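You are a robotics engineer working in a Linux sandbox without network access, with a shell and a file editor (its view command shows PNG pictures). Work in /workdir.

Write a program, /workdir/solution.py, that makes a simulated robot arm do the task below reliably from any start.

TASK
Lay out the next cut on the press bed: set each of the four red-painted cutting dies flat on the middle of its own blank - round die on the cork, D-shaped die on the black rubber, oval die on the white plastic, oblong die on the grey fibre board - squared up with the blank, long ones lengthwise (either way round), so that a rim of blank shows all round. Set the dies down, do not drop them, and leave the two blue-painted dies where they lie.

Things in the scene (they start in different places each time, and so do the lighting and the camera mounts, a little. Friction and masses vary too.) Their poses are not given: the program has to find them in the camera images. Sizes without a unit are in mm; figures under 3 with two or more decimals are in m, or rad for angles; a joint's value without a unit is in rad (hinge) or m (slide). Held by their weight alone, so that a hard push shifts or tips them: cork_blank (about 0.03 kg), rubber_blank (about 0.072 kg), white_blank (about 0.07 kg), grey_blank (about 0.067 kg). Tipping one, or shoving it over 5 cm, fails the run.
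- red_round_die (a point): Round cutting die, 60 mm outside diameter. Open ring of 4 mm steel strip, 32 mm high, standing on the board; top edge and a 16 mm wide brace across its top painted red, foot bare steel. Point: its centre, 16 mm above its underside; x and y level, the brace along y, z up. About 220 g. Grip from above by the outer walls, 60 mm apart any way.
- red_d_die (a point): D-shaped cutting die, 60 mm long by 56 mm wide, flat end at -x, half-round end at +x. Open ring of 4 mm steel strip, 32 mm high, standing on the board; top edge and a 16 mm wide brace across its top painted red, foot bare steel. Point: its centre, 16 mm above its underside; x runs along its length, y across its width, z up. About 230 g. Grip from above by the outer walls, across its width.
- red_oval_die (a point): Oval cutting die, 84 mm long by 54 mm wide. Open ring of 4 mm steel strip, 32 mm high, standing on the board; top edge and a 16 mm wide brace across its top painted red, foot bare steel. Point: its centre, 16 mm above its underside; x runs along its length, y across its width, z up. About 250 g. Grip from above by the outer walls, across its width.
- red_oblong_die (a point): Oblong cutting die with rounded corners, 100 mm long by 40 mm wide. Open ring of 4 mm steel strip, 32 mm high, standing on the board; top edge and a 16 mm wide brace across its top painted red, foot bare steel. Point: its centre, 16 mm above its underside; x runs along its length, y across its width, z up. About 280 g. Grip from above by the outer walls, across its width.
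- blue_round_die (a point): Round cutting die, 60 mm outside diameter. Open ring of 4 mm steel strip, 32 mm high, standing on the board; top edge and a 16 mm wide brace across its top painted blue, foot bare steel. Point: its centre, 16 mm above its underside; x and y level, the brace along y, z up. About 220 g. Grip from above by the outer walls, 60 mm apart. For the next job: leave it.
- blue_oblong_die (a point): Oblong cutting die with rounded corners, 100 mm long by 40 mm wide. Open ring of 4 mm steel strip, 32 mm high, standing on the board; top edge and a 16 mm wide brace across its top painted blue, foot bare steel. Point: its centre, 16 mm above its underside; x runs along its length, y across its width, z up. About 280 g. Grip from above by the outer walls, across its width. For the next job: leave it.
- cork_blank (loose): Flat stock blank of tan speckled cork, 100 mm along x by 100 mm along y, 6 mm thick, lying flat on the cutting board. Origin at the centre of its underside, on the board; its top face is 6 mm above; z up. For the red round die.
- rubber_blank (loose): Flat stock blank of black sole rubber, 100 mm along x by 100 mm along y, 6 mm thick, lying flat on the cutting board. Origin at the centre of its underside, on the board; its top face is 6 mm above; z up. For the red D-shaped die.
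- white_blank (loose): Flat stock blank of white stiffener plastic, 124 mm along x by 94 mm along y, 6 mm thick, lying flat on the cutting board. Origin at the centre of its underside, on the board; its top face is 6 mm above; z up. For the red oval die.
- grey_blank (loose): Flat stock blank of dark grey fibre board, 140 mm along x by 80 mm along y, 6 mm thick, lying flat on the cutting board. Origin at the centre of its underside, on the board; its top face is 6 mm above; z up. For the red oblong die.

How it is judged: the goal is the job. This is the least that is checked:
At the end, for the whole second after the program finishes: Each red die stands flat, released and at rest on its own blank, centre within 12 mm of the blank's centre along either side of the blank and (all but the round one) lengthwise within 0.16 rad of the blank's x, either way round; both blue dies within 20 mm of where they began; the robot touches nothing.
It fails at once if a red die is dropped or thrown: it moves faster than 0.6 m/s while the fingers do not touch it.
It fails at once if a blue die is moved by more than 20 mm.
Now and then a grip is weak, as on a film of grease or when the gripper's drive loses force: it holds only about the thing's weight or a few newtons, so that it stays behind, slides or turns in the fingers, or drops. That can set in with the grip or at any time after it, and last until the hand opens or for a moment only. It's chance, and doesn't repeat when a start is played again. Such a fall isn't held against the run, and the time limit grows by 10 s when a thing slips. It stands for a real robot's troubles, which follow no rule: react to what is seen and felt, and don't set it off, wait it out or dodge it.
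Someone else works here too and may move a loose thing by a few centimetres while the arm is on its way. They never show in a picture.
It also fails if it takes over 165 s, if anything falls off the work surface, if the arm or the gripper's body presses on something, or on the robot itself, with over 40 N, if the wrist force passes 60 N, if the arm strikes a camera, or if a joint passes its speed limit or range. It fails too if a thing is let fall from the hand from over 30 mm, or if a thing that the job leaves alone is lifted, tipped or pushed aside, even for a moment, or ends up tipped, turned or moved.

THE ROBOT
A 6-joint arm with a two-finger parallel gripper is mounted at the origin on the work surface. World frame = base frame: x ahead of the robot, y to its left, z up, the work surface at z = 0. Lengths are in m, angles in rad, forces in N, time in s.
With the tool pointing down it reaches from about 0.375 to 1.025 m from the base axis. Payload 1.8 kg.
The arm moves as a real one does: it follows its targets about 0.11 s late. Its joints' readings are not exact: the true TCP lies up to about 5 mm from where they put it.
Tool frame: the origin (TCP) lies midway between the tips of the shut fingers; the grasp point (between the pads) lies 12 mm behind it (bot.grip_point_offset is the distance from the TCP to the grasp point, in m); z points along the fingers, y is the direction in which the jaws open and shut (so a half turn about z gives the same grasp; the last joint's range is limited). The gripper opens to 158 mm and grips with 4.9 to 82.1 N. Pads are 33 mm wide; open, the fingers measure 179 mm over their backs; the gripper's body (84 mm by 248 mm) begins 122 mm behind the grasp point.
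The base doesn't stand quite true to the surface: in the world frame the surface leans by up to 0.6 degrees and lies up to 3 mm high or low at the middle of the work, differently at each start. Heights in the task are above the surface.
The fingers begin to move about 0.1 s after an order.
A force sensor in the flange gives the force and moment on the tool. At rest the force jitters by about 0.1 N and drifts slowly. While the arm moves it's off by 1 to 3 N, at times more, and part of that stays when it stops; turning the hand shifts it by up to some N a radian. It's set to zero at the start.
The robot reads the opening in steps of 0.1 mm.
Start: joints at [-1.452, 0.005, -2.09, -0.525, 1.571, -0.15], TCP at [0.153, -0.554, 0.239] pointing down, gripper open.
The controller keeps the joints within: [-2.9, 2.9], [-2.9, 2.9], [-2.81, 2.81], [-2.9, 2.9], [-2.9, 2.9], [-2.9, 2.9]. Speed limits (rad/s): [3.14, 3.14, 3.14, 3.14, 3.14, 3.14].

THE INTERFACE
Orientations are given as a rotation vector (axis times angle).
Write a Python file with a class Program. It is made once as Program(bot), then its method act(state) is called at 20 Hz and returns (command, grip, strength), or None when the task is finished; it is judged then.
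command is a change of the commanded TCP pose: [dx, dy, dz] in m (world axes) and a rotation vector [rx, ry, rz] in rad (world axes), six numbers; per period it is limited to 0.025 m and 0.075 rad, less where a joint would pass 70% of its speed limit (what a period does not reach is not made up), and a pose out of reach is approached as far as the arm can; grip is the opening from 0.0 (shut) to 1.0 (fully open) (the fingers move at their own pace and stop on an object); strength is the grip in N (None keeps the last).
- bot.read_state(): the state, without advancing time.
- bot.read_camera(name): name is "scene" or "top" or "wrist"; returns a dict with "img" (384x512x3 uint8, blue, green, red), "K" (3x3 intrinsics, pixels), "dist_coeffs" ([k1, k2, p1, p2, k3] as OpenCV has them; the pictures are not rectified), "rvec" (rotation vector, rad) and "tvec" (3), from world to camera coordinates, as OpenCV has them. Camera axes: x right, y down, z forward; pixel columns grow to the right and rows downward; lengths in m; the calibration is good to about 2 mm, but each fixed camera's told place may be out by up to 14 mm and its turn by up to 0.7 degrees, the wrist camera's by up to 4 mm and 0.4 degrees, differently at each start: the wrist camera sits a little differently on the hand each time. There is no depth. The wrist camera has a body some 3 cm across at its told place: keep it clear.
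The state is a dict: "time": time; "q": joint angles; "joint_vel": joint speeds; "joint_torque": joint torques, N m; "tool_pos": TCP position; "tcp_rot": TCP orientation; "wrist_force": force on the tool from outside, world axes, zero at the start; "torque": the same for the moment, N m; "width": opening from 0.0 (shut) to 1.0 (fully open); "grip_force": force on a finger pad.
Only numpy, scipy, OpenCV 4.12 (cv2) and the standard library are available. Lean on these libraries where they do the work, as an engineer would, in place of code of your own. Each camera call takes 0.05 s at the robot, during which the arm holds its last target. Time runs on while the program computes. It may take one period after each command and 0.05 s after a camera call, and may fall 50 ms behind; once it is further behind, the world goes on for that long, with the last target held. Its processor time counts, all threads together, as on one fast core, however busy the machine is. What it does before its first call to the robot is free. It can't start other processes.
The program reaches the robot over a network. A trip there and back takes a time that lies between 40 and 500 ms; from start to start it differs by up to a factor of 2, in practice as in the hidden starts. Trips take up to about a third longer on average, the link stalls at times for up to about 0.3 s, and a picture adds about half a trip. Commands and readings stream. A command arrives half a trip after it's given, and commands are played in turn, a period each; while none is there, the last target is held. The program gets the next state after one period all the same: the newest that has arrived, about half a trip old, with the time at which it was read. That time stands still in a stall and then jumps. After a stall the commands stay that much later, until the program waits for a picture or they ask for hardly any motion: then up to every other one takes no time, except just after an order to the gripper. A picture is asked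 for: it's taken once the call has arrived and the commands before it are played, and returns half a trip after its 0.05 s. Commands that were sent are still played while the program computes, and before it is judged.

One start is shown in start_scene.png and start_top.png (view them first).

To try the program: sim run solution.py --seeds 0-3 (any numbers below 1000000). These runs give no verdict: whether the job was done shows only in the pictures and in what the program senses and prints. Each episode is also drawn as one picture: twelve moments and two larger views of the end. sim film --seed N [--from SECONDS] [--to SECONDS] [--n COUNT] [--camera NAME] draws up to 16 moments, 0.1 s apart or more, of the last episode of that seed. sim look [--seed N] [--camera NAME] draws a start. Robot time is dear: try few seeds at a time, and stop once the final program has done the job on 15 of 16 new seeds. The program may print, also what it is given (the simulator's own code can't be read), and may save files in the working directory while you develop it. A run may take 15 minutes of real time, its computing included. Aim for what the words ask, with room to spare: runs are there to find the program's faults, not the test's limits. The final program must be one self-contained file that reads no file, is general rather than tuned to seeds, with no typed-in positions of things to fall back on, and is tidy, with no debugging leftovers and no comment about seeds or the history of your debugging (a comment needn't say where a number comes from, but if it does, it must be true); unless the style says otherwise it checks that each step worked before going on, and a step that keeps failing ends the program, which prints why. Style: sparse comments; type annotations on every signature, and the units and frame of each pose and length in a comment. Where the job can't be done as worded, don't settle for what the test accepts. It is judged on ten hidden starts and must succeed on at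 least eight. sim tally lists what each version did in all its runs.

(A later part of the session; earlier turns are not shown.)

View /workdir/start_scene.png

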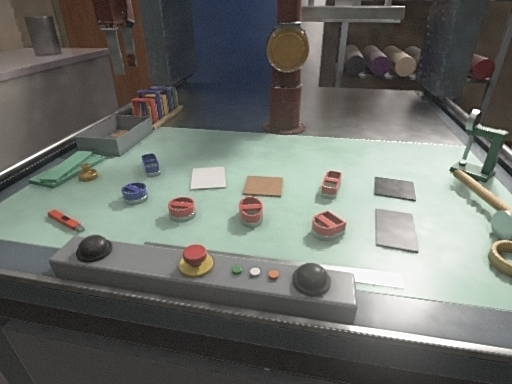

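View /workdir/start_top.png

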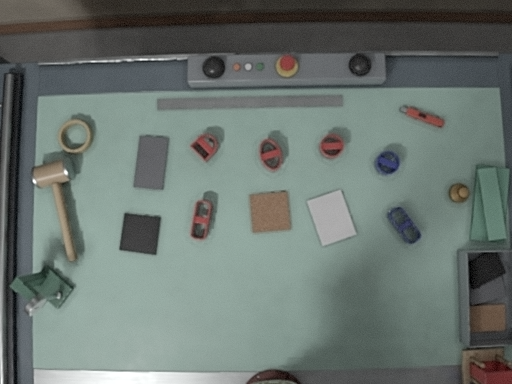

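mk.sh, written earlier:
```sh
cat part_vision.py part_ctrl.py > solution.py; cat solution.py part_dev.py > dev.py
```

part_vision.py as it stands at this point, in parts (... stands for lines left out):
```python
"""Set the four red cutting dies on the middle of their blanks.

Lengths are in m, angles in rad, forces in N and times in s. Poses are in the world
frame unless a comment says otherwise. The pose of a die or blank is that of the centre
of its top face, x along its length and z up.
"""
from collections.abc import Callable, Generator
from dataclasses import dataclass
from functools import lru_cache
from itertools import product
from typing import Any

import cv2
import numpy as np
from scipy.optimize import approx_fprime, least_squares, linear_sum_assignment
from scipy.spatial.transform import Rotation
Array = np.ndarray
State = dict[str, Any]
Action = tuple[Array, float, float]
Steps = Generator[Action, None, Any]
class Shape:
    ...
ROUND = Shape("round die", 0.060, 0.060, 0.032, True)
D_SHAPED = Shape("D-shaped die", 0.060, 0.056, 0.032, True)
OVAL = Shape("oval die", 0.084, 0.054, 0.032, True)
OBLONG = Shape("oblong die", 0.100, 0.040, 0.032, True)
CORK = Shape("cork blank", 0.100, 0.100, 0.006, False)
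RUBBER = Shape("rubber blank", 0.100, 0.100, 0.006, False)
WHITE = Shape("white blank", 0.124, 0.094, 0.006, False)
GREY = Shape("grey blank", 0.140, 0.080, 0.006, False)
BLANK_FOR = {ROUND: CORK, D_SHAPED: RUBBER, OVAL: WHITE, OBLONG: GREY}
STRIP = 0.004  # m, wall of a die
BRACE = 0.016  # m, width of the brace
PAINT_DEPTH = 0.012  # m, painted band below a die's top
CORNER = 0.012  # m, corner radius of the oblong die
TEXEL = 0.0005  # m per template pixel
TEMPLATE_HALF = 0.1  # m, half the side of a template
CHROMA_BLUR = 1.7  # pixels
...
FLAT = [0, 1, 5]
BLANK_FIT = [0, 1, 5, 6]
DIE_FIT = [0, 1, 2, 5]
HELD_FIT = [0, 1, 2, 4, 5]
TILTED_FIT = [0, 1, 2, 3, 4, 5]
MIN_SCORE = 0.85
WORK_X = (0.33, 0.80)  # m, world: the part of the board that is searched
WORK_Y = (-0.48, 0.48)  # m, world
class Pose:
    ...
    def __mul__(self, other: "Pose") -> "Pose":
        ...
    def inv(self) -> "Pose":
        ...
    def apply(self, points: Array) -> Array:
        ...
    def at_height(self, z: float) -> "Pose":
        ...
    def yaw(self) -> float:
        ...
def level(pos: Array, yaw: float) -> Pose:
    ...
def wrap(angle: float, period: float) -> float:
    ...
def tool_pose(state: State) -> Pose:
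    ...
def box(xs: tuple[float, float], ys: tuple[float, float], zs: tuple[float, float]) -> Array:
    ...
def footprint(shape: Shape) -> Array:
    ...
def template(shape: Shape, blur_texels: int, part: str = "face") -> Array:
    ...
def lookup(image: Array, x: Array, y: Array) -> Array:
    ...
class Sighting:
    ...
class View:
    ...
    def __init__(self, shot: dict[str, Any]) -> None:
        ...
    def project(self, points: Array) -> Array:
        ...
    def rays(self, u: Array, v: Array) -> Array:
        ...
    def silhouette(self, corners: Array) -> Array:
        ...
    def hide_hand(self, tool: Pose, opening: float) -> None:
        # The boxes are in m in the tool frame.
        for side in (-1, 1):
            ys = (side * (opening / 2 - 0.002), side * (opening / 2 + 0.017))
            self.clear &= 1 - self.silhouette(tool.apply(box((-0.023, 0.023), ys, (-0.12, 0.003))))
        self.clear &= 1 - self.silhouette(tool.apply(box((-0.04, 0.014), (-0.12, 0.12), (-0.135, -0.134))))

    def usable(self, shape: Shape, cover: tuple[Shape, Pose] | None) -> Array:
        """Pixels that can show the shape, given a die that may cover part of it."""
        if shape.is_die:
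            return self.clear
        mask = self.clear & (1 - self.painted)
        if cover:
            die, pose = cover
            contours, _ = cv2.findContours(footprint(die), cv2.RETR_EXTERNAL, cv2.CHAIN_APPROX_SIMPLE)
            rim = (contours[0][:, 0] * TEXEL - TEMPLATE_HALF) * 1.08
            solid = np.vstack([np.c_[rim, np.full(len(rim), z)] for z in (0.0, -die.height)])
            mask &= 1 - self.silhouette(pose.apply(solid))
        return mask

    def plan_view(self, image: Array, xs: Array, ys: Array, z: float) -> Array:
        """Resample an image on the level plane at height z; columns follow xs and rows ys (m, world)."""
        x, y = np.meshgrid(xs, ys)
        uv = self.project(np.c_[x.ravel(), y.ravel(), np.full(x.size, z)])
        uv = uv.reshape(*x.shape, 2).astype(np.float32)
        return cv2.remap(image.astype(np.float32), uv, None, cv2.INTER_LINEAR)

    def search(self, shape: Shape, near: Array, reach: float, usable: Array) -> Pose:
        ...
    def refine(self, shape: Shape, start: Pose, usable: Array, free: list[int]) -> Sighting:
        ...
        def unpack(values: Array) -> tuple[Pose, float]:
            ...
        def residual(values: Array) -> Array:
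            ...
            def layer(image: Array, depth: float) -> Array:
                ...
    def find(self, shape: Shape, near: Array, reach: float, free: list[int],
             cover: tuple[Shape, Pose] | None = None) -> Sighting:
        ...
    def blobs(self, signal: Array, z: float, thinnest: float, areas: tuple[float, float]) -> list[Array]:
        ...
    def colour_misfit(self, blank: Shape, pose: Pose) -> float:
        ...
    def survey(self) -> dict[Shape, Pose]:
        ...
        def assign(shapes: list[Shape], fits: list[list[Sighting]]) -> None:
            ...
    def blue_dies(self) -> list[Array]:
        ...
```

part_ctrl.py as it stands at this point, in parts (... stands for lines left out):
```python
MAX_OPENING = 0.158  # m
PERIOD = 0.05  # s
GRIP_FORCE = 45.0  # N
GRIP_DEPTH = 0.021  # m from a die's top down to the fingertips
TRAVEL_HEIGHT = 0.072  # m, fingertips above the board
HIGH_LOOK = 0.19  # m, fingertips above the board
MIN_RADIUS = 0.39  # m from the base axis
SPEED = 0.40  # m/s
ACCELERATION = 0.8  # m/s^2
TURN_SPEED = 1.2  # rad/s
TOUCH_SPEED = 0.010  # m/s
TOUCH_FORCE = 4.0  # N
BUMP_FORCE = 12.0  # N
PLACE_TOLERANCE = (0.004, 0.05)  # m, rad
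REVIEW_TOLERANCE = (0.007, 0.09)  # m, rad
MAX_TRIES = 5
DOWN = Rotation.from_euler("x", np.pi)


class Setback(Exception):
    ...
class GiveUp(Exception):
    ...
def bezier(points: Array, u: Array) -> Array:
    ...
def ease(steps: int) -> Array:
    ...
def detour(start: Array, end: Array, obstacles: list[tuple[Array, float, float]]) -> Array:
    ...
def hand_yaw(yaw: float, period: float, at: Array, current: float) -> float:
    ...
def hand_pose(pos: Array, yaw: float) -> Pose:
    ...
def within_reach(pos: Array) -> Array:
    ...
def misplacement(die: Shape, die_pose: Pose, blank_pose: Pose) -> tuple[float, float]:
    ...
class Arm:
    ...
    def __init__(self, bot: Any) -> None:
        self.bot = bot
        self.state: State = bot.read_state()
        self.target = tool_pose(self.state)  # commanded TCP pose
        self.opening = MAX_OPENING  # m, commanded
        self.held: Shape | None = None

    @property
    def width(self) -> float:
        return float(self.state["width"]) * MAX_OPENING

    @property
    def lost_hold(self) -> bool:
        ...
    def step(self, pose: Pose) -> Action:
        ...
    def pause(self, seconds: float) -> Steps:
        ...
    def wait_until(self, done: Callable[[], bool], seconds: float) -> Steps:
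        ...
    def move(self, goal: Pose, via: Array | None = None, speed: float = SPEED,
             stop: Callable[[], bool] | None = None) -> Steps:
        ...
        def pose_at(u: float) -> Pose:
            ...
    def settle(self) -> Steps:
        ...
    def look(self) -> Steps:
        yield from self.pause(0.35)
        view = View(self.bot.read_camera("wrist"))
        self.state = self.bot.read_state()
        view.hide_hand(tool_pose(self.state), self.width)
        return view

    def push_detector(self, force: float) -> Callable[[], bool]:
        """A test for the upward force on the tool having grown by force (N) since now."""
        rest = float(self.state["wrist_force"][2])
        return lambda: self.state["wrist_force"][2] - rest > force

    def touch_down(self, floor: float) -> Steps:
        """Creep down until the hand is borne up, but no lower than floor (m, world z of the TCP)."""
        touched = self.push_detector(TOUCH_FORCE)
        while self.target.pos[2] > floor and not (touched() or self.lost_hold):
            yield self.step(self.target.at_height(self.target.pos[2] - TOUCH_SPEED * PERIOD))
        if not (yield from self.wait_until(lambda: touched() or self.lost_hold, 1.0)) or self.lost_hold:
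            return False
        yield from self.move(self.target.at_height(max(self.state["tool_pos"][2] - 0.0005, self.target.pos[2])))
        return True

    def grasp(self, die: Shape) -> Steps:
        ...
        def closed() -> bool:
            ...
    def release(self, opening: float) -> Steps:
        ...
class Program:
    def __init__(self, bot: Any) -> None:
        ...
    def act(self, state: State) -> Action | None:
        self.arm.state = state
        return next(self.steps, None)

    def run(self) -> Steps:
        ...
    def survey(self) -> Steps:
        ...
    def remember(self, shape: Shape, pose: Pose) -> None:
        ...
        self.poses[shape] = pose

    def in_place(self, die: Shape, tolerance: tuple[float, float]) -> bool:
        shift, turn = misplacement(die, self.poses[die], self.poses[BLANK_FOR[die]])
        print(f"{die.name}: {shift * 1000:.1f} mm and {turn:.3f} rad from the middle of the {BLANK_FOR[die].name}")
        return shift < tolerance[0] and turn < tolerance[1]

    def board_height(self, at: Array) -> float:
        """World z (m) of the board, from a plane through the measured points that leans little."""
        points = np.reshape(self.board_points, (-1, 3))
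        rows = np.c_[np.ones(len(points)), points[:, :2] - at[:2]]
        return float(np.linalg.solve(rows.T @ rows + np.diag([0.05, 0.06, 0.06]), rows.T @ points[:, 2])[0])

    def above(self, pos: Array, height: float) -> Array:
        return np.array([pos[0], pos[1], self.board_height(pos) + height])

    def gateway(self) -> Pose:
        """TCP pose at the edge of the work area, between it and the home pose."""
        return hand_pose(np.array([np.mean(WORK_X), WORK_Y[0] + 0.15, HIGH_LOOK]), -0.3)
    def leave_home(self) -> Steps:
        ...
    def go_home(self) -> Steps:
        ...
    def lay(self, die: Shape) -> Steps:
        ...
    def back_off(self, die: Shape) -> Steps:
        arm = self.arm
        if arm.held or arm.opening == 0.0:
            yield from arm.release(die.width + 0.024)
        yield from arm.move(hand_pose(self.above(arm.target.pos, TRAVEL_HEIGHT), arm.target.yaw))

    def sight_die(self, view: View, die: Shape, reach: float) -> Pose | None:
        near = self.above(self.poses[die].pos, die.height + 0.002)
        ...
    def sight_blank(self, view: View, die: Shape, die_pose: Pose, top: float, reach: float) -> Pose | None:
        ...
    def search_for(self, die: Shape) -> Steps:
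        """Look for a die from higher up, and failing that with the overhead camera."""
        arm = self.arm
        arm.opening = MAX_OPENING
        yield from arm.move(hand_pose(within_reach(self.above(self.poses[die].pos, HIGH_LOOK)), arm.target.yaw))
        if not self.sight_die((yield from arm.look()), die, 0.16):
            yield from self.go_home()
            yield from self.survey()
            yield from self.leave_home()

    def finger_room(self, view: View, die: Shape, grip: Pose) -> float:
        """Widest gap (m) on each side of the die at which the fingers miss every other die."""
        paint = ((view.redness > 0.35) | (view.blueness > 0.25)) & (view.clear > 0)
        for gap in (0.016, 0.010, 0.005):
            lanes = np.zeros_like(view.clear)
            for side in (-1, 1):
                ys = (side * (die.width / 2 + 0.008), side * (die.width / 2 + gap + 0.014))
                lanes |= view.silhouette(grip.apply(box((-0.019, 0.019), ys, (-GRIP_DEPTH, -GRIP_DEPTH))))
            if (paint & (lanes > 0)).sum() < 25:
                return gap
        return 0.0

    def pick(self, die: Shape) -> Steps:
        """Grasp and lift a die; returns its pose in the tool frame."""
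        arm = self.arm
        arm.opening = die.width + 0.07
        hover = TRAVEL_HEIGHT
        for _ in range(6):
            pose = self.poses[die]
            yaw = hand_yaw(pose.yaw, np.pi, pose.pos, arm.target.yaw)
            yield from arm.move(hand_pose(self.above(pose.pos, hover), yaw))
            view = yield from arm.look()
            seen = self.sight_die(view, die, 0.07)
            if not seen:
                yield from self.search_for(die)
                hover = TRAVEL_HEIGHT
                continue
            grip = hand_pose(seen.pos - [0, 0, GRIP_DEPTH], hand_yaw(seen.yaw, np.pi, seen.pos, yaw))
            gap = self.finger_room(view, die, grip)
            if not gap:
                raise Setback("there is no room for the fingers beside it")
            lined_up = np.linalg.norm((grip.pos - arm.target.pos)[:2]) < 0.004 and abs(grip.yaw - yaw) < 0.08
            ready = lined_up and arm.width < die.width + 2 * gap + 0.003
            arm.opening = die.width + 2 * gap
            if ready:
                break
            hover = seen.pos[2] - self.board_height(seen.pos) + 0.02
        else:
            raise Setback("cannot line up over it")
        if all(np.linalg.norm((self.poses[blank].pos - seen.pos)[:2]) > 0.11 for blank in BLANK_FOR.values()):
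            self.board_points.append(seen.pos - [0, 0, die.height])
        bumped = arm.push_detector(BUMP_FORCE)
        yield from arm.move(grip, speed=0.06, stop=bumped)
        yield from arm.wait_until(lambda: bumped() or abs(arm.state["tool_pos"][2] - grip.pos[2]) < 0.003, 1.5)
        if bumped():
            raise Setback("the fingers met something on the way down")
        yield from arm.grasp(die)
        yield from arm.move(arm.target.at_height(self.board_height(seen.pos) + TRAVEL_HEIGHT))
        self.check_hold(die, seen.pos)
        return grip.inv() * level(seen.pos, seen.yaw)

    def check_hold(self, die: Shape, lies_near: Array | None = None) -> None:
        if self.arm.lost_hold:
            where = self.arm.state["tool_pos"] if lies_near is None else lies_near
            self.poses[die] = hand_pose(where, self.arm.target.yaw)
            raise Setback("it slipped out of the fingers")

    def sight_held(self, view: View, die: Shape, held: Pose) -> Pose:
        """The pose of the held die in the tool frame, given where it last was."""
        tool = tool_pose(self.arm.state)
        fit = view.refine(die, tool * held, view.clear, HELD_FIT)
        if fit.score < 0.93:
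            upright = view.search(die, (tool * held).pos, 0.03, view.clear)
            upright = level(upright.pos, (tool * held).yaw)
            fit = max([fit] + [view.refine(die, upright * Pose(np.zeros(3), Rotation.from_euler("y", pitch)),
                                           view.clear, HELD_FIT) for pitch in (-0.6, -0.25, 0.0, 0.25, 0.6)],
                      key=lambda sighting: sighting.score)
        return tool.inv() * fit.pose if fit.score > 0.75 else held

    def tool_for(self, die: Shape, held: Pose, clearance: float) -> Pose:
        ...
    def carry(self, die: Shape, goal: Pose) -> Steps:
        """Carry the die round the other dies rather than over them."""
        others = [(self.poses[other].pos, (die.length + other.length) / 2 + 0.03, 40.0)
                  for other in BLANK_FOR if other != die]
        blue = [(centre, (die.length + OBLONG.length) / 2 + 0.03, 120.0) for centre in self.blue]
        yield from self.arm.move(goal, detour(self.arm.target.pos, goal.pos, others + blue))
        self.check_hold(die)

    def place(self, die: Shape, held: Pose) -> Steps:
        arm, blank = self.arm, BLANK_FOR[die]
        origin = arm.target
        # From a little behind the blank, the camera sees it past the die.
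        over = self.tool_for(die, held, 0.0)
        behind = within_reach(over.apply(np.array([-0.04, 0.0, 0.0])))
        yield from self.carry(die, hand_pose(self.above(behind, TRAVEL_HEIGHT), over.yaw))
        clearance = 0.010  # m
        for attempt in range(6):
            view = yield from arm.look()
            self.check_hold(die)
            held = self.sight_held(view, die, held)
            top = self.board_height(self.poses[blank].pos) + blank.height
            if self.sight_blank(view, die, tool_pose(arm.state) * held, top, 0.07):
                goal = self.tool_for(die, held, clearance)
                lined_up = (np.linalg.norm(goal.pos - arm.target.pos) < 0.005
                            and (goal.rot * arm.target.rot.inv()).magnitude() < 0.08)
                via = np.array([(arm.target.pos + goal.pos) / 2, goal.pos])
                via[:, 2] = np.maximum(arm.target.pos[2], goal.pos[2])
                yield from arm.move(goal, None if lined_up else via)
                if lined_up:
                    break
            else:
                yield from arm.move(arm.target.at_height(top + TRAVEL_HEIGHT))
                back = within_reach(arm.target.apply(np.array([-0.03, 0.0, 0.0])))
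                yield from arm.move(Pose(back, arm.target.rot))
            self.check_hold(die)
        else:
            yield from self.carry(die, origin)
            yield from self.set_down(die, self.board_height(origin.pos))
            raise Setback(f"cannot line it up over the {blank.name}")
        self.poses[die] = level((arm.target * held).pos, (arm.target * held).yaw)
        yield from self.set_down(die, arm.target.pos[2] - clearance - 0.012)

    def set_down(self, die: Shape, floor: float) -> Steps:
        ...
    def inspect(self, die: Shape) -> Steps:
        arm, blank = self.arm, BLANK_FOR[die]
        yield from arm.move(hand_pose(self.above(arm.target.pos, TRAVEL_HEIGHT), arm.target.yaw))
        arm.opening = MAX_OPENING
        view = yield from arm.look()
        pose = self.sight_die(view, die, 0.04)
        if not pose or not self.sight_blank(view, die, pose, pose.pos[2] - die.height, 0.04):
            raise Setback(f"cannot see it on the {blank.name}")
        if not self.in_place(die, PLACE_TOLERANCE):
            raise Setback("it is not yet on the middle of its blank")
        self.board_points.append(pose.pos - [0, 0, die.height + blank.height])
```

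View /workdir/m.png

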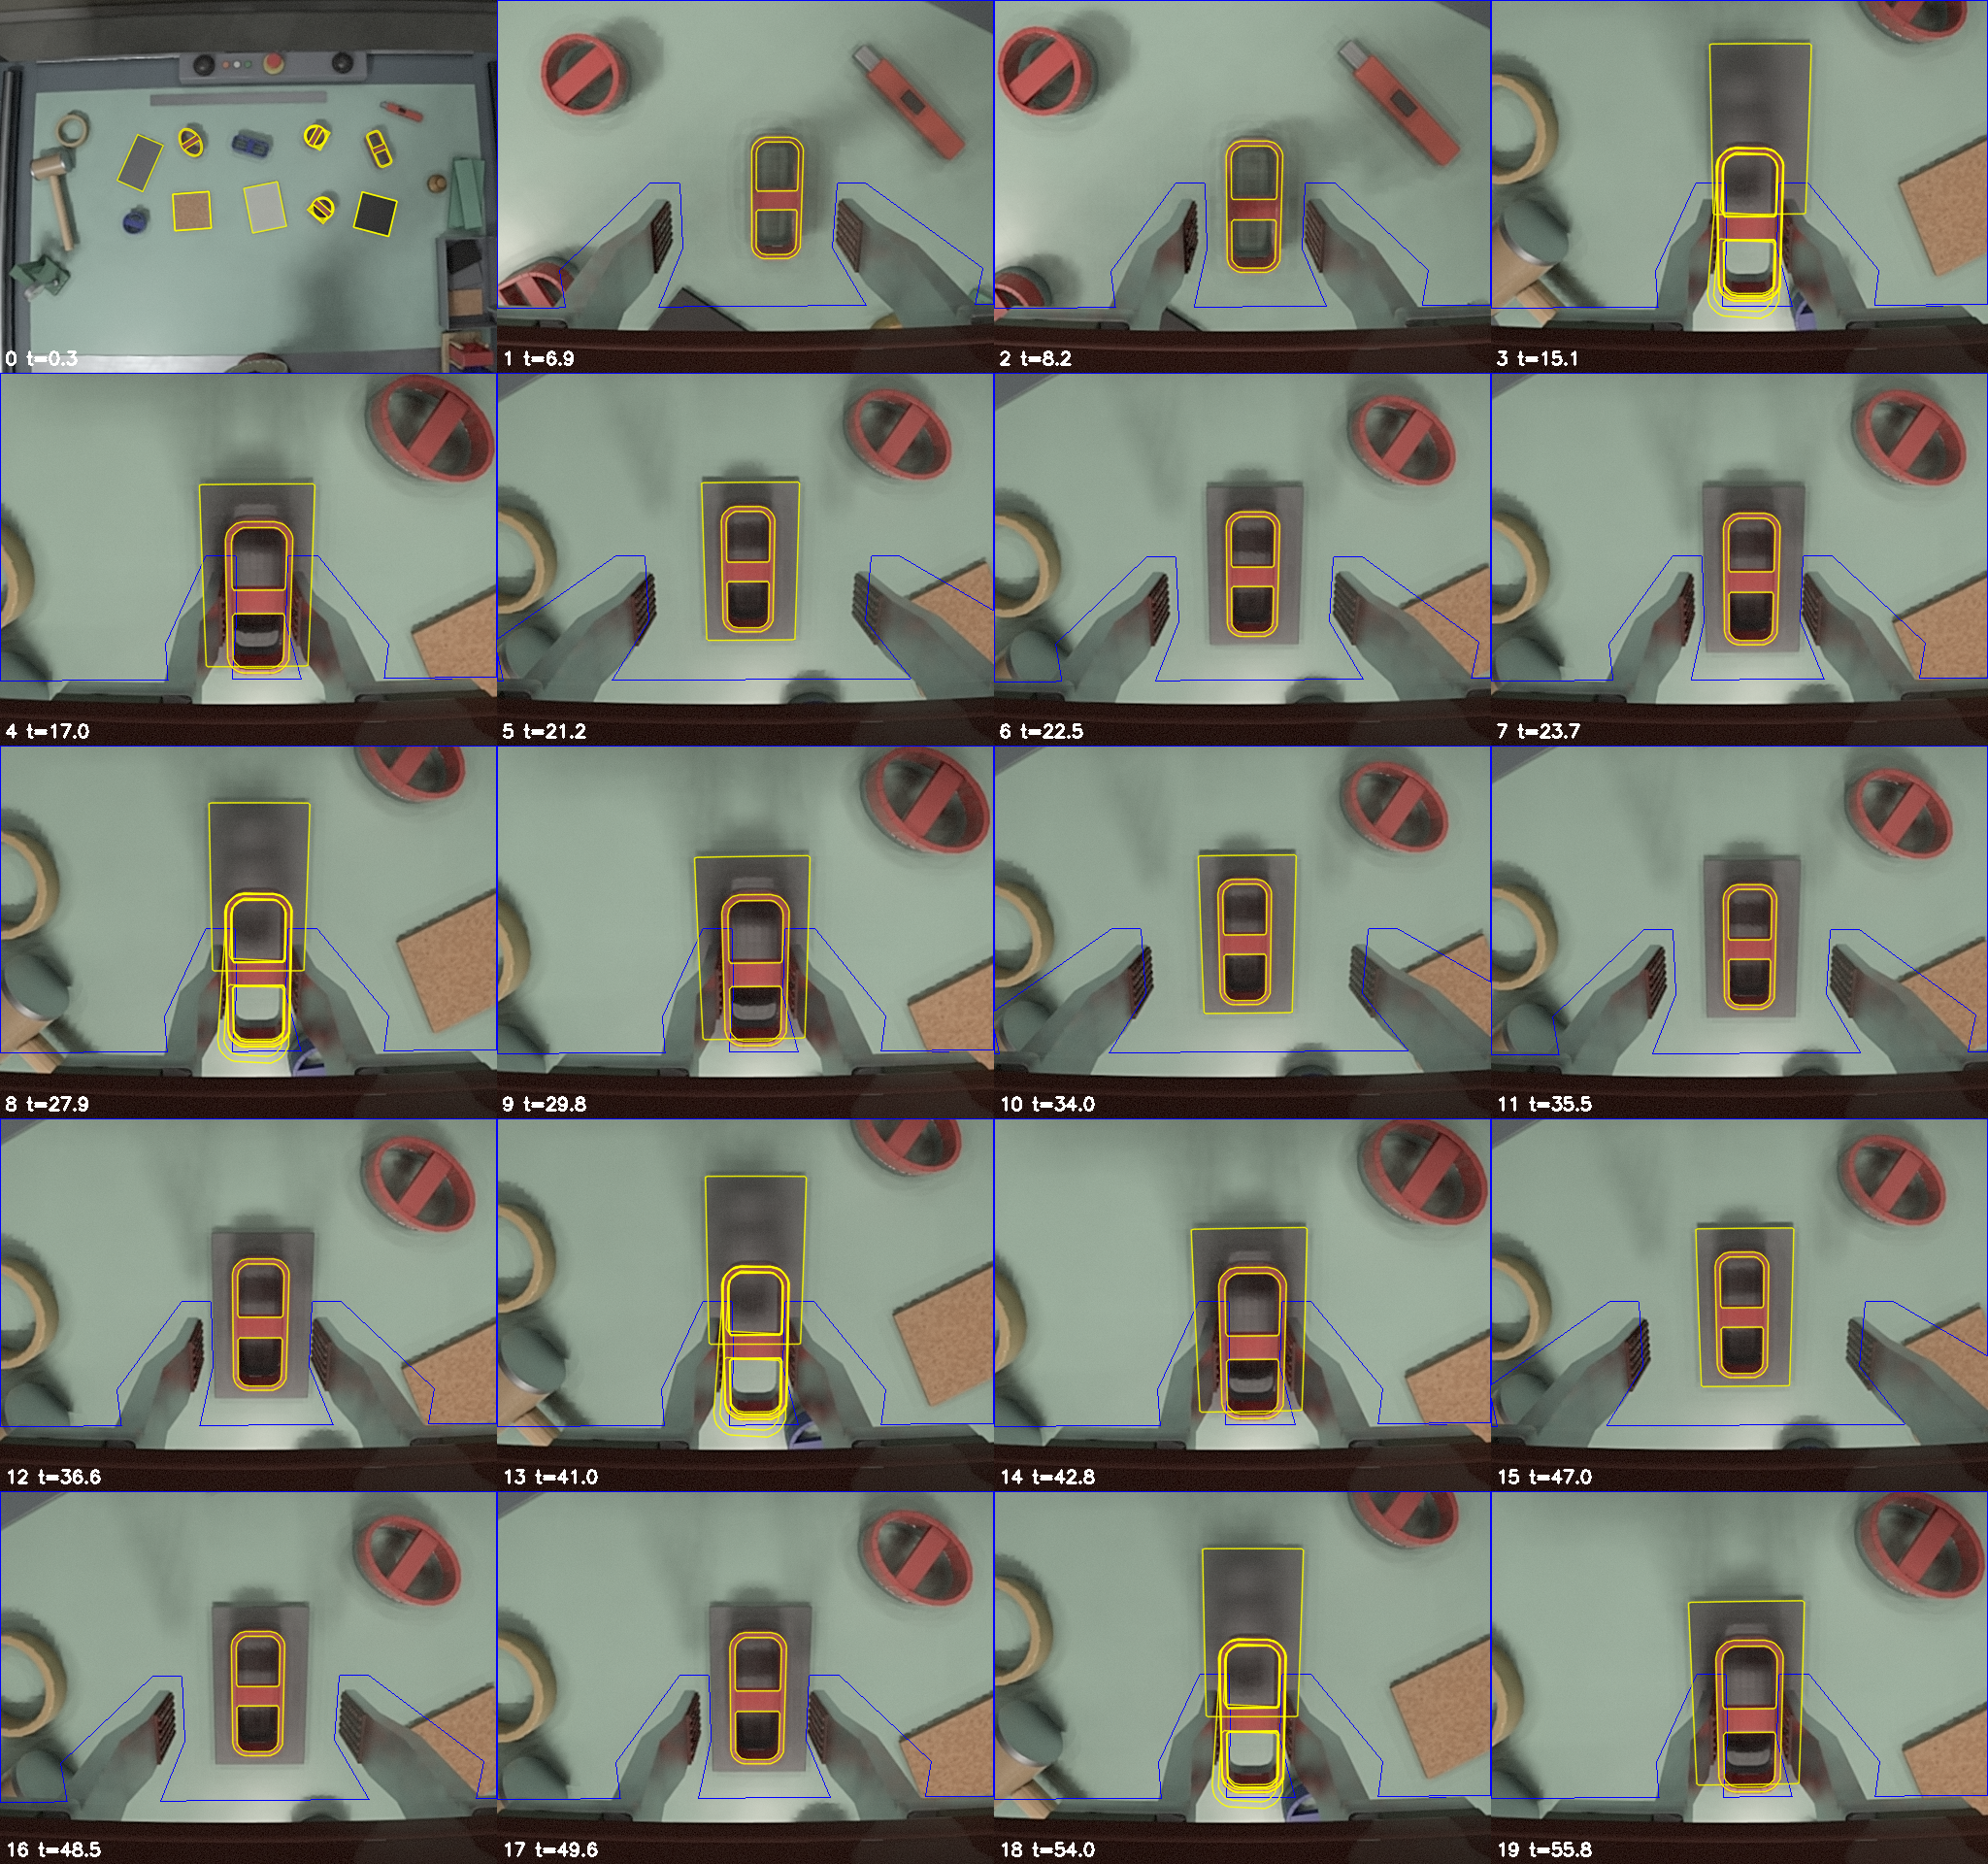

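```bash
cd /workdir; python3 an.py log - 17.1 20.2 | cut -c1-150;  python3 an.py log - 30.0 32.8 | cut -c1-150
```

```text
17.16 lay/place/move [0.6005 0.3281 0.0246] [0.6009 0.3282 0.0254] w 39.9 gf 44.9 F [ 1.7  4.8 -3.9]
17.23 lay/place/move [0.6005 0.328  0.0244] [0.6008 0.3283 0.0254] w 39.9 gf 44.9 F [ 1.4  5.2 -4.5]
17.27 lay/place/move [0.6005 0.328  0.0244] [0.6011 0.3283 0.0257] w 39.9 gf 44.9 F [ 1.8  4.5 -3.9]
17.32 lay/place/set_down/touch_down [0.6005 0.328  0.0239] [0.6011 0.3283 0.0257] w 39.9 gf 44.9 F [ 2.   4.5 -3.8]
17.37 lay/place/set_down/touch_down [0.6005 0.328  0.0234] [0.6009 0.3283 0.0255] w 39.9 gf 44.9 F [ 2.3  4.2 -4.8]
17.42 lay/place/set_down/touch_down [0.6005 0.328  0.0229] [0.6008 0.3283 0.0254] w 39.9 gf 44.9 F [ 1.7  4.6 -4.6]
17.46 lay/place/set_down/touch_down [0.6005 0.328  0.0224] [0.601  0.3283 0.0255] w 39.9 gf 44.9 F [ 2.1  4.5 -3.9]
17.51 lay/place/set_down/touch_down [0.6005 0.328  0.0219] [0.6011 0.3283 0.0257] w 39.9 gf 44.9 F [ 2.2  4.2 -4.7]
17.52 lay/place/set_down/touch_down [0.6005 0.328  0.0214] [0.6012 0.3283 0.0257] w 39.9 gf 44.9 F [ 2.5  4.2 -4.2]
17.55 lay/place/set_down/touch_down [0.6005 0.328  0.0209] [0.6012 0.3283 0.0257] w 39.9 gf 44.9 F [ 1.9  4.4 -4.3]
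17.6 lay/place/set_down/touch_down [0.6005 0.328  0.0204] [0.6009 0.3282 0.0255] w 39.9 gf 44.9 F [ 2.1  4.5 -4. ]
17.69 lay/place/set_down/touch_down [0.6005 0.328  0.0199] [0.6006 0.3281 0.0252] w 39.9 gf 44.9 F [ 1.7  4.7 -5.1]
17.77 lay/place/set_down/touch_down [0.6005 0.328  0.0194] [0.6011 0.3283 0.0255] w 39.9 gf 44.9 F [ 1.4  4.8 -3.9]
17.82 lay/place/set_down/touch_down [0.6005 0.328  0.0189] [0.6013 0.3284 0.0252] w 39.9 gf 44.9 F [ 2.   5.1 -3.8]
17.87 lay/place/set_down/touch_down [0.6005 0.328  0.0184] [0.601  0.3283 0.0243] w 39.9 gf 44.9 F [ 2.5  4.6 -3.8]
17.92 lay/place/set_down/touch_down [0.6005 0.328  0.0179] [0.6007 0.3281 0.0233] w 39.9 gf 44.9 F [ 2.1  4.5 -4.5]
17.97 lay/place/set_down/touch_down [0.6005 0.328  0.0174] [0.6006 0.3281 0.0225] w 39.9 gf 44.9 F [ 1.8  4.6 -4.7]
18.02 lay/place/set_down/touch_down [0.6005 0.328  0.0169] [0.6005 0.3281 0.0219] w 39.9 gf 44.9 F [ 1.4  4.5 -4.1]
18.06 lay/place/set_down/touch_down [0.6005 0.328  0.0164] [0.6004 0.328  0.0213] w 39.9 gf 44.9 F [ 2.2  4.4 -4.3]
18.08 lay/place/set_down/touch_down [0.6005 0.328  0.0159] [0.6003 0.328  0.0209] w 39.9 gf 44.9 F [ 1.9  4.4 -4.4]
18.13 lay/place/set_down/touch_down [0.6005 0.328  0.0154] [0.6001 0.3279 0.0202] w 39.9 gf 44.9 F [ 2.   4.1 -4.1]
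18.22 lay/place/set_down/touch_down [0.6005 0.328  0.0149] [0.6002 0.3279 0.0193] w 39.9 gf 44.9 F [ 1.9  3.6 -3.5]
18.27 lay/place/set_down/touch_down [0.6005 0.328  0.0144] [0.6002 0.328  0.0188] w 39.9 gf 44.9 F [ 2.2  3.8 -4.1]
18.32 lay/place/set_down/touch_down [0.6005 0.328  0.0139] [0.6003 0.328  0.0183] w 39.9 gf 44.9 F [ 2.   3.8 -4.1]
18.33 lay/place/set_down/touch_down [0.6005 0.328  0.0134] [0.6003 0.328  0.0182] w 39.9 gf 44.9 F [ 1.9  3.8 -4. ]
18.38 lay/place/set_down/touch_down [0.6005 0.328  0.0129] [0.6003 0.328  0.0176] w 39.9 gf 44.9 F [ 1.6  4.5 -3.6]
18.47 lay/place/set_down/touch_down [0.6005 0.328  0.0124] [0.6002 0.328  0.0167] w 39.9 gf 44.9 F [ 1.4  4.  -3.8]
18.52 lay/place/set_down/touch_down [0.6005 0.328  0.0119] [0.6002 0.328  0.0162] w 39.9 gf 44.9 F [ 1.6  4.5 -3.9]
18.57 lay/place/set_down/touch_down [0.6005 0.328  0.0114] [0.6002 0.328  0.0158] w 39.9 gf 44.9 F [ 1.4  4.2 -4. ]
18.61 lay/place/set_down/touch_down [0.6005 0.328  0.0109] [0.6003 0.3279 0.0154] w 39.9 gf 44.9 F [ 1.9  4.9 -4.4]
18.66 lay/place/set_down/touch_down [0.6005 0.328  0.0104] [0.6005 0.3276 0.0148] w 39.9 gf 44.9 F [ 2.4  3.9 -4. ]
18.72 lay/place/set_down/touch_down [0.6005 0.328  0.0099] [0.6006 0.3274 0.0143] w 39.9 gf 44.9 F [ 2.3  3.8 -4.4]
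18.76 lay/place/set_down/touch_down [0.6005 0.328  0.0094] [0.6006 0.3274 0.0139] w 39.9 gf 44.9 F [ 1.6  3.4 -2. ]
18.77 lay/place/set_down/touch_down [0.6005 0.328  0.0089] [0.6007 0.3275 0.0138] w 39.9 gf 44.9 F [ 0.8  3.5 -0.9]
18.82 lay/place/set_down/touch_down [0.6005 0.328  0.0084] [0.6012 0.3278 0.0139] w 39.9 gf 44.9 F [ 2.1  4.  -1. ]
18.92 lay/place/set_down/touch_down/move [0.6005 0.328  0.0086] [0.6019 0.3281 0.0139] w 39.9 gf 44.9 F [0.5 3.  4.2]
18.97 lay/place/set_down/touch_down/move [0.6005 0.328  0.0094] [0.6023 0.3283 0.0139] w 39.9 gf 44.9 F [0.3 2.8 6. ]
19.02 lay/place/set_down/touch_down/move [0.6005 0.328  0.0109] [0.6027 0.3285 0.0139] w 39.9 gf 44.9 F [-0.3  2.8  7.9]
19.07 lay/place/set_down/touch_down/move [0.6005 0.328  0.0124] [0.6032 0.3287 0.0139] w 39.9 gf 44.9 F [-0.7  2.5  9.7]
19.12 lay/place/set_down/touch_down/move [0.6005 0.328  0.0132] [0.6036 0.3289 0.0139] w 39.9 gf 44.9 F [-1.2  2.8 11.4]
19.12 lay/place/set_down/touch_down/move [0.6005 0.328  0.0134] [0.6036 0.3289 0.0139] w 39.9 gf 44.9 F [-1.2  2.8 11.4]
19.15 lay/place/set_down/release/wait_until [0.6005 0.328  0.0134] [0.6039 0.329  0.0139] w 39.9 gf 44.9 F [-1.3  2.5 12.6]
19.27 lay/place/set_down/release/wait_until [0.6005 0.328  0.0134] [0.6048 0.3294 0.0139] w 39.9 gf 45.0 F [-0.9  2.5 15.8]
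19.31 lay/place/set_down/release/wait_until [0.6005 0.328  0.0134] [0.6049 0.3295 0.0139] w 39.9 gf 45.0 F [-0.6  2.7 16.3]
19.36 lay/place/set_down/release/wait_until [0.6005 0.328  0.0134] [0.6049 0.3295 0.0139] w 39.9 gf 45.0 F [-0.5  3.2 15. ]
19.42 lay/place/set_down/release/wait_until [0.6005 0.328  0.0134] [0.6049 0.3295 0.0139] w 39.9 gf 45.0 F [-0.3  3.  14.9]
19.47 lay/place/set_down/release/wait_until [0.6005 0.328  0.0134] [0.6049 0.3295 0.0139] w 39.9 gf 45.0 F [-0.2  2.9 14.6]
19.5 lay/place/set_down/release/wait_until [0.6005 0.328  0.0134] [0.6048 0.3295 0.0139] w 39.9 gf 45.0 F [ 1.5  4.  10.9]
19.55 lay/place/set_down/release/wait_until [0.6005 0.328  0.0134] [0.6048 0.3294 0.014 ] w 39.9 gf 45.0 F [3.9 5.1 5.6]
19.62 lay/place/set_down/release/wait_until [0.6005 0.328  0.0134] [0.6046 0.3293 0.014 ] w 39.9 gf 45.0 F [3.3 4.8 5.7]
19.67 lay/place/set_down/release/wait_until [0.6005 0.328  0.0134] [0.603  0.3283 0.0124] w 46.4 gf 0.0 F [1.4 4.1 0. ]
19.72 lay/inspect/move [0.6005 0.328  0.0136] [0.6003 0.3272 0.01  ] w 58.4 gf 0.0 F [ 0.9  4.1 -3.1]
19.75 lay/inspect/move [0.6005 0.328  0.015 ] [0.5996 0.3271 0.0097] w 64.3 gf 0.0 F [ 0.9  3.6 -2.9]
19.8 lay/inspect/move [0.6005 0.328  0.0181] [0.6002 0.3274 0.0106] w 68.0 gf 0.0 F [ 2.7  3.8 -1.3]
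19.84 lay/inspect/move [0.6005 0.328  0.0231] [0.6008 0.3276 0.0115] w 69.2 gf 0.0 F [ 2.3  3.9 -0.8]
19.89 lay/inspect/move [0.6005 0.328  0.0297] [0.6006 0.3274 0.0119] w 69.8 gf 0.0 F [ 2.   4.3 -1.6]
19.95 lay/inspect/move [0.6005 0.328  0.0374] [0.6003 0.3274 0.0121] w 69.9 gf 0.0 F [ 1.9  4.3 -1.5]
20.02 lay/inspect/move [0.6005 0.328  0.0454] [0.6004 0.3274 0.0126] w 69.9 gf 0.0 F [ 1.8  4.3 -1.6]
20.07 lay/inspect/move [0.6005 0.328  0.0531] [0.6006 0.3274 0.013 ] w 70.1 gf 0.0 F [ 1.3  4.  -1.3]
20.12 lay/inspect/move [0.6005 0.328  0.0597] [0.6005 0.3274 0.0131] w 70.1 gf 0.0 F [ 1.7  4.5 -1.6]
20.17 lay/inspect/move [0.6005 0.328  0.0647] [0.6001 0.3273 0.0133] w 70.1 gf 0.0 F [ 1.7  4.7 -2. ]
30.01 lay/place/move [0.6007 0.3278 0.0248] [0.6004 0.3277 0.0256] w 39.9 gf 44.9 F [ 2.   4.3 -3.9]
30.07 lay/place/set_down/touch_down [0.6007 0.3278 0.0243] [0.6007 0.3279 0.0258] w 39.9 gf 44.9 F [ 1.4  4.1 -3.6]
30.12 lay/place/set_down/touch_down [0.6007 0.3278 0.0238] [0.6005 0.3278 0.0257] w 39.9 gf 44.9 F [ 1.2  4.2 -3.9]
30.14 lay/place/set_down/touch_down [0.6007 0.3278 0.0233] [0.6004 0.3278 0.0256] w 39.9 gf 44.9 F [ 1.2  4.4 -4.4]
30.19 lay/place/set_down/touch_down [0.6007 0.3278 0.0228] [0.6003 0.3278 0.0255] w 39.9 gf 44.9 F [ 1.3  4.3 -4.6]
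30.26 lay/place/set_down/touch_down [0.6007 0.3278 0.0223] [0.6006 0.3279 0.0257] w 39.9 gf 44.9 F [ 1.8  4.8 -4.3]
30.32 lay/place/set_down/touch_down [0.6007 0.3278 0.0218] [0.6008 0.3279 0.0258] w 39.9 gf 44.9 F [ 1.2  4.8 -4.5]
30.37 lay/place/set_down/touch_down [0.6007 0.3278 0.0213] [0.6009 0.328  0.0259] w 39.9 gf 44.9 F [ 1.9  4.8 -4.3]
30.39 lay/place/set_down/touch_down [0.6007 0.3278 0.0208] [0.6009 0.328  0.026 ] w 39.9 gf 44.9 F [ 1.5  5.2 -4.4]
30.44 lay/place/set_down/touch_down [0.6007 0.3278 0.0203] [0.6011 0.3281 0.0261] w 39.9 gf 44.9 F [ 2.6  5.1 -4.4]
30.52 lay/place/set_down/touch_down [0.6007 0.3278 0.0198] [0.6015 0.3283 0.0261] w 39.9 gf 44.9 F [ 2.4  4.9 -4.1]
30.57 lay/place/set_down/touch_down [0.6007 0.3278 0.0193] [0.6016 0.3284 0.0256] w 39.9 gf 44.9 F [ 2.3  4.6 -4.3]
30.62 lay/place/set_down/touch_down [0.6007 0.3278 0.0188] [0.6012 0.3282 0.0247] w 39.9 gf 44.9 F [ 2.   3.9 -4. ]
30.66 lay/place/set_down/touch_down [0.6007 0.3278 0.0183] [0.601  0.3282 0.0238] w 39.9 gf 44.9 F [ 1.8  4.6 -4.5]
30.71 lay/place/set_down/touch_down [0.6007 0.3278 0.0178] [0.601  0.3281 0.0231] w 39.9 gf 44.9 F [ 1.6  4.7 -4.1]
30.77 lay/place/set_down/touch_down [0.6007 0.3278 0.0173] [0.6011 0.3282 0.0225] w 39.9 gf 44.9 F [ 1.6  5.1 -4.6]
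30.82 lay/place/set_down/touch_down [0.6007 0.3278 0.0168] [0.6011 0.3282 0.0219] w 39.9 gf 44.9 F [ 2.3  4.  -4. ]
30.85 lay/place/set_down/touch_down [0.6007 0.3278 0.0163] [0.6011 0.3282 0.0215] w 39.9 gf 44.9 F [ 1.9  4.3 -3.9]
30.9 lay/place/set_down/touch_down [0.6007 0.3278 0.0158] [0.6011 0.3281 0.0209] w 39.9 gf 44.9 F [ 1.8  4.2 -4.4]
30.96 lay/place/set_down/touch_down [0.6007 0.3278 0.0153] [0.6013 0.3277 0.0203] w 39.9 gf 44.9 F [ 2.3  4.1 -4.2]
31.02 lay/place/set_down/touch_down [0.6007 0.3278 0.0148] [0.6015 0.3276 0.0197] w 39.9 gf 44.9 F [ 1.9  3.8 -4.3]
31.07 lay/place/set_down/touch_down [0.6007 0.3278 0.0143] [0.6015 0.3277 0.0193] w 39.9 gf 44.9 F [ 2.   4.5 -4.2]
31.11 lay/place/set_down/touch_down [0.6007 0.3278 0.0138] [0.6015 0.3277 0.0188] w 39.9 gf 44.9 F [ 1.8  4.8 -4.6]
31.16 lay/place/set_down/touch_down [0.6007 0.3278 0.0133] [0.6015 0.3277 0.0183] w 39.9 gf 44.9 F [ 1.5  4.4 -4.6]
31.18 lay/place/set_down/touch_down [0.6007 0.3278 0.0128] [0.6016 0.3277 0.0181] w 39.9 gf 44.9 F [ 1.7  4.6 -4.1]
31.23 lay/place/set_down/touch_down [0.6007 0.3278 0.0123] [0.6016 0.3276 0.0177] w 39.9 gf 44.9 F [ 1.9  4.3 -4. ]
31.31 lay/place/set_down/touch_down [0.6007 0.3278 0.0118] [0.6017 0.3277 0.0169] w 39.9 gf 44.9 F [ 1.5  3.7 -4.3]
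31.36 lay/place/set_down/touch_down [0.6007 0.3278 0.0113] [0.6016 0.3277 0.0164] w 39.9 gf 44.9 F [ 1.9  3.9 -3.8]
31.39 lay/place/set_down/touch_down [0.6007 0.3278 0.0108] [0.6014 0.3276 0.016 ] w 39.9 gf 44.9 F [ 1.8  4.1 -3.7]
31.44 lay/place/set_down/touch_down [0.6007 0.3278 0.0103] [0.6011 0.3275 0.0152] w 39.9 gf 44.9 F [ 1.6  4.2 -3.7]
31.49 lay/place/set_down/touch_down [0.6007 0.3278 0.0098] [0.6007 0.3274 0.0145] w 39.9 gf 44.9 F [ 1.4  3.8 -4.6]
31.55 lay/place/set_down/touch_down [0.6007 0.3278 0.0093] [0.6007 0.3273 0.014 ] w 39.9 gf 44.9 F [ 1.5  3.9 -4.1]
31.6 lay/place/set_down/touch_down [0.6007 0.3278 0.0088] [0.601  0.3274 0.0137] w 39.9 gf 44.9 F [ 0.7  4.3 -2.3]
31.66 lay/place/set_down/touch_down [0.6007 0.3278 0.0083] [0.6015 0.3276 0.0137] w 39.9 gf 44.9 F [ 1.2  4.3 -1.2]
31.71 lay/place/set_down/touch_down/move [0.6007 0.3278 0.0084] [0.6019 0.3277 0.0137] w 39.9 gf 44.9 F [0.5 4.2 0.7]
31.75 lay/place/set_down/touch_down/move [0.6007 0.3278 0.0093] [0.6022 0.3279 0.0137] w 39.9 gf 45.0 F [0.4 3.7 2.4]
31.8 lay/place/set_down/touch_down/move [0.6007 0.3278 0.0107] [0.6027 0.3281 0.0137] w 39.9 gf 45.0 F [-0.3  4.   4.8]
31.85 lay/place/set_down/touch_down/move [0.6007 0.3278 0.0122] [0.6031 0.3282 0.0137] w 39.9 gf 45.0 F [-0.8  3.8  8.1]
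31.9 lay/place/set_down/touch_down/move [0.6007 0.3278 0.013 ] [0.6036 0.3285 0.0137] w 39.9 gf 45.0 F [-0.7  3.4  9.3]
31.95 lay/place/set_down/touch_down/move [0.6007 0.3278 0.0132] [0.6039 0.3286 0.0137] w 39.9 gf 45.0 F [-0.9  3.8 11.3]
32.0 lay/place/set_down/release/wait_until [0.6007 0.3278 0.0132] [0.6044 0.3288 0.0137] w 39.9 gf 45.0 F [-0.8  3.2 13.3]
32.05 lay/place/set_down/release/wait_until [0.6007 0.3278 0.0132] [0.6048 0.329  0.0137] w 39.9 gf 45.0 F [-1.2  3.1 15.1]
32.11 lay/place/set_down/release/wait_until [0.6007 0.3278 0.0132] [0.6051 0.3292 0.0137] w 39.9 gf 45.0 F [-1.3  2.7 15.9]
32.15 lay/place/set_down/release/wait_until [0.6007 0.3278 0.0132] [0.6051 0.3292 0.0137] w 39.9 gf 45.0 F [-1.   2.9 14.6]
32.17 lay/place/set_down/release/wait_until [0.6007 0.3278 0.0132] [0.6052 0.3292 0.0137] w 39.9 gf 45.0 F [-1.2  2.9 15.2]
32.23 lay/place/set_down/release/wait_until [0.6007 0.3278 0.0132] [0.6052 0.3292 0.0138] w 39.9 gf 45.0 F [-1.1  2.8 15.1]
32.31 lay/place/set_down/release/wait_until [0.6007 0.3278 0.0132] [0.6051 0.3292 0.0138] w 39.9 gf 45.0 F [1.5 4.2 9.7]
32.37 lay/place/set_down/release/wait_until [0.6007 0.3278 0.0132] [0.605  0.3291 0.0138] w 39.9 gf 45.0 F [3.3 5.  5.4]
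32.42 lay/place/set_down/release/wait_until [0.6007 0.3278 0.0132] [0.605  0.3291 0.0139] w 39.9 gf 45.0 F [3.  5.1 5.8]
32.44 lay/place/set_down/release/wait_until [0.6007 0.3278 0.0132] [0.6044 0.3288 0.0134] w 42.0 gf 0.0 F [3.  4.9 0.3]
32.49 lay/place/set_down/release/wait_until [0.6007 0.3278 0.0132] [0.6016 0.3277 0.0108] w 52.0 gf 0.0 F [ 0.6  5.3 -2.9]
32.55 lay/inspect/move [0.6007 0.3278 0.0134] [0.5996 0.3269 0.0094] w 64.3 gf 0.0 F [ 0.6  3.7 -2.6]
32.62 lay/inspect/move [0.6007 0.3278 0.0148] [0.6005 0.3273 0.0106] w 68.7 gf 0.0 F [ 1.8  4.7 -0.6]
32.67 lay/inspect/move [0.6007 0.3278 0.0179] [0.6008 0.3273 0.0115] w 69.5 gf 0.0 F [ 2.3  4.3 -0.6]
32.71 lay/inspect/move [0.6007 0.3278 0.0229] [0.6006 0.3273 0.0117] w 69.8 gf 0.0 F [ 1.5  4.4 -0.7]
32.76 lay/inspect/move [0.6007 0.3278 0.0296] [0.6003 0.3272 0.0119] w 69.9 gf 0.0 F [ 1.3  4.4 -0.8]
```

```bash
cd /workdir; python3 - <<'E'
def sub(s,a,b):
    assert s.count(a)==1,(s.count(a),a); return s.replace(a,b)
s=open('part_vision.py').read()
a=s.index("    def usable("); b=s.index("    def plan_view(")
s=s[:a]+'''    def hidden_by(self, die: Shape, pose: Pose) -> Array:
        contours, _ = cv2.findContours(footprint(die), cv2.RETR_EXTERNAL, cv2.CHAIN_APPROX_SIMPLE)
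        rim = (contours[0][:, 0] * TEXEL - TEMPLATE_HALF) * 1.08
        return self.silhouette(pose.apply(np.vstack([np.c_[rim, np.full(len(rim), z)] for z in (0.0, -die.height)])))

    def usable(self, shape: Shape, cover: tuple[Shape, Pose] | None) -> Array:
        """Pixels that can show the shape, given a die that may cover part of it."""
        if shape.is_die:
            return self.clear
        mask = self.clear & (1 - self.painted)
        return mask & (1 - self.hidden_by(*cover)) if cover else mask

'''+s[b:]
s=sub(s,"from collections.abc","from collections import deque\nfrom collections.abc")
open('part_vision.py','w').write(s)
s=open('part_ctrl.py').read()
s=sub(s,"TOUCH_SPEED = 0.010","TOUCH_SPEED = 0.003")
s=sub(s,"TOUCH_FORCE = 4.0","TOUCH_FORCE = 2.8")
s=sub(s,"PLACE_TOLERANCE = (0.004, 0.05)","PLACE_TOLERANCE = (0.005, 0.06)")
s=sub(s,"""        self.held: Shape | None = None

""","""        self.held: Shape | None = None
        self.lift: deque[float] = deque([0.0], maxlen=9)  # N, latest upward forces on the tool

    def update(self, state: State) -> None:
        self.state = state
        self.lift.append(float(state["wrist_force"][2]))

""")
s=sub(s,"        self.arm.state = state\n","        self.arm.update(state)\n")
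s=sub(s,"        self.state = self.bot.read_state()\n        view","        self.update(self.bot.read_state())\n        view")
s=sub(s,"""        rest = float(self.state["wrist_force"][2])
        return lambda: self.state["wrist_force"][2] - rest > force""","""        rest = float(np.median(self.lift))
        return lambda: min(self.lift[-1], self.lift[-2]) - rest > force""")
s=sub(s,'''        """Creep down until the hand is borne up, but no lower than floor (m, world z of the TCP)."""''','''        """Creep down until the hand is borne up, but no lower than floor (m, world z of the TCP).

        The news of the touch comes late, and an arm that presses on flexes and skids the die outward.
        """''')
s=sub(s,"""self.state["tool_pos"][2] - 0.0005,""","""self.state["tool_pos"][2],""")
a=s.index("    def board_height("); b=s.index("    def above(")
s=s[:a]+'''    def board_estimate(self, at: Array) -> tuple[float, float]:
        """World z (m) of the board and its standard error (m), from a nearly level plane through what was seen."""
        noise, offset, lean = 0.0015, 0.006, 0.007  # expected sizes: m, m, rad
        points = np.reshape(self.board_points, (-1, 3))
        rows = np.c_[np.ones(len(points)), points[:, :2] - at[:2]] / noise
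        covariance = np.linalg.inv(rows.T @ rows + np.diag(np.array([offset, lean, lean])**-2))
        return float((covariance @ rows.T @ points[:, 2])[0] / noise), float(np.sqrt(covariance[0, 0]))

    def board_height(self, at: Array) -> float:
        return self.board_estimate(at)[0]

'''+s[b:]
s=sub(s,"paint = ((view.redness > 0.35) | (view.blueness > 0.25)) & (view.clear > 0)","paint = view.painted & view.clear & (1 - view.hidden_by(die, self.poses[die]))")
s=sub(s,"(paint & (lanes > 0)).sum() < 25","(paint & lanes).sum() < 30")
s=sub(s,"        hover = TRAVEL_HEIGHT\n        for _","        hover, gap = TRAVEL_HEIGHT, np.inf  # m\n        for _")
s=sub(s,"gap = self.finger_room(view, die, grip)","gap = min(gap, self.finger_room(view, die, grip))")
s=sub(s,"self.check_hold(die, seen.pos)","self.check_hold(die)")
s=sub(s,", lies_near: Array | None = None","")
s=sub(s,"""            where = self.arm.state["tool_pos"] if lies_near is None else lies_near
            self.poses[die] = hand_pose(where, self.arm.target.yaw)""","""            self.poses[die] = level(self.arm.state["tool_pos"], self.arm.target.yaw)""")
s=sub(s,"if fit.score < 0.93:","if fit.score < 0.89:")
s=sub(s,"        clearance = 0.010  # m\n        for attempt in","        for _ in")
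s=sub(s,"goal = self.tool_for(die, held, clearance)","goal = self.tool_for(die, held, 0.014)")
s=sub(s,"""                via = np.array([(arm""","""                if lined_up:
                    break
                via = np.array([(arm""")
s=sub(s,"""                yield from arm.move(goal, None if lined_up else via)
                if lined_up:
                    break
""","""                yield from arm.move(goal, via)
""")
s=sub(s,"""        self.poses[die] = level((arm.target * held).pos, (arm.target * held).yaw)
        yield from self.set_down(die, arm.target.pos[2] - clearance - 0.012)""","""        margin = 0.002 + 1.3 * self.board_estimate(self.poses[blank].pos)[1]  # m
        yield from arm.move(self.tool_for(die, held, margin), speed=0.03)
        self.poses[die] = level((arm.target * held).pos, (arm.target * held).yaw)
        yield from self.set_down(die, arm.target.pos[2] - margin - 0.015)""")
s=sub(s,"""            yield from self.carry(die, origin)
            yield from self.set_down(die, self.board_height(origin.pos))""","""            yield from arm.move(hand_pose(self.above(arm.target.pos, TRAVEL_HEIGHT), arm.target.yaw))
            yield from self.carry(die, origin)
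            yield from arm.move(origin.at_height(self.poses[die].pos[2] + held.pos[2] + 0.008), speed=0.1)
            yield from self.set_down(die, arm.target.pos[2] - 0.02)""")
s=sub(s,"        arm.opening = MAX_OPENING\n        view = yield","        view = yield")
open('part_ctrl.py','w').write(s)
E
sh mk.sh; time sim run dev.py --seeds 1-4
```

```text
seed 1: ran (76.39 s, 2.54 s of it while the program computed)
  peaks (forces smoothed over 0.04 s; joint_speed as a share of its limit): {'wrist_N': 26.02, 'joint_speed': 0.45}
  printed:
    oblong die: 2.6 mm and 0.004 rad from the middle of the grey blank
    oval die: 2.1 mm and 0.008 rad from the middle of the white blank
    D-shaped die: 0.5 mm and 0.013 rad from the middle of the rubber blank
    round die: 1.8 mm and 0.000 rad from the middle of the cork blank
    round die: 2.6 mm and 0.000 rad from the middle of the cork blank
    D-shaped die: 2.7 mm and 0.013 rad from the middle of the rubber blank
    oval die: 2.8 mm and 0.004 rad from the middle of the white blank
    oblong die: 4.0 mm and 0.004 rad from the middle of the grey blank
    Done: all four red dies stand on their blanks.
    d/r216601383.pkl
seed 2: ran (115.82 s, 4.81 s of it while the program computed)
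  peaks (forces smoothed over 0.04 s; joint_speed as a share of its limit): {'wrist_N': 26.69, 'joint_speed': 0.59}; upsets: ['red_round_die_body was moved 19 mm at 12.5 s']
  printed:
    D-shaped die: 1.5 mm and 0.011 rad from the middle of the rubber blank
    round die: 8.2 mm and 0.000 rad from the middle of the cork blank
    round die: it is not yet on the middle of its blank
    round die: cannot see it on the cork blank
    round die: cannot line up over it
    round die: cannot line up over it
    round die: cannot line up over it
    Stopped: the round die is not in place after 5 tries.
    d/r216690599.pkl
seed 3: ran (71.68 s, 3.83 s of it while the program computed)
  peaks (forces smoothed over 0.04 s; joint_speed as a share of its limit): {'wrist_N': 24.29, 'joint_speed': 0.48}; upsets: ['red_round_die_body was moved 25 mm at 3.2 s']
  printed:
    oblong die: 3.0 mm and 0.004 rad from the middle of the grey blank
    oval die: 1.9 mm and 0.005 rad from the middle of the white blank
    D-shaped die: 2.0 mm and 0.020 rad from the middle of the rubber blank
    round die: 1.9 mm and 0.000 rad from the middle of the cork blank
    round die: 1.6 mm and 0.000 rad from the middle of the cork blank
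    D-shaped die: 1.8 mm and 0.009 rad from the middle of the rubber blank
    oval die: 2.6 mm and 0.007 rad from the middle of the white blank
    oblong die: 2.8 mm and 0.011 rad from the middle of the grey blank
    Done: all four red dies stand on their blanks.
    d/r216596526.pkl
seed 4: ran (73.68 s, 1.65 s of it while the program computed)
  peaks (forces smoothed over 0.04 s; joint_speed as a share of its limit): {'wrist_N': 14.12, 'joint_speed': 0.45}
  printed:
    oblong die: 2.1 mm and 0.007 rad from the middle of the grey blank
    round die: 2.0 mm and 0.000 rad from the middle of the cork blank
    D-shaped die: 0.2 mm and 0.001 rad from the middle of the rubber blank
    oval die: 2.4 mm and 0.005 rad from the middle of the white blank
    round die: 2.6 mm and 0.000 rad from the middle of the cork blank
    D-shaped die: 2.3 mm and 0.017 rad from the middle of the rubber blank
    oval die: 3.1 mm and 0.000 rad from the middle of the white blank
    oblong die: 3.5 mm and 0.008 rad from the middle of the grey blank
    Done: all four red dies stand on their blanks.
    d/r216594752.pkl
seed 1 drawn, picture: /workdir/pics/film_6_1.png
seed 2 drawn, picture: /workdir/pics/film_6_2.png
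seed 3 drawn, picture: /workdir/pics/film_6_3.png
seed 4 drawn, picture: /workdir/pics/film_6_4.png
4 run

real	4m28.232s
user	0m0.035s
sys	0m0.019s
```

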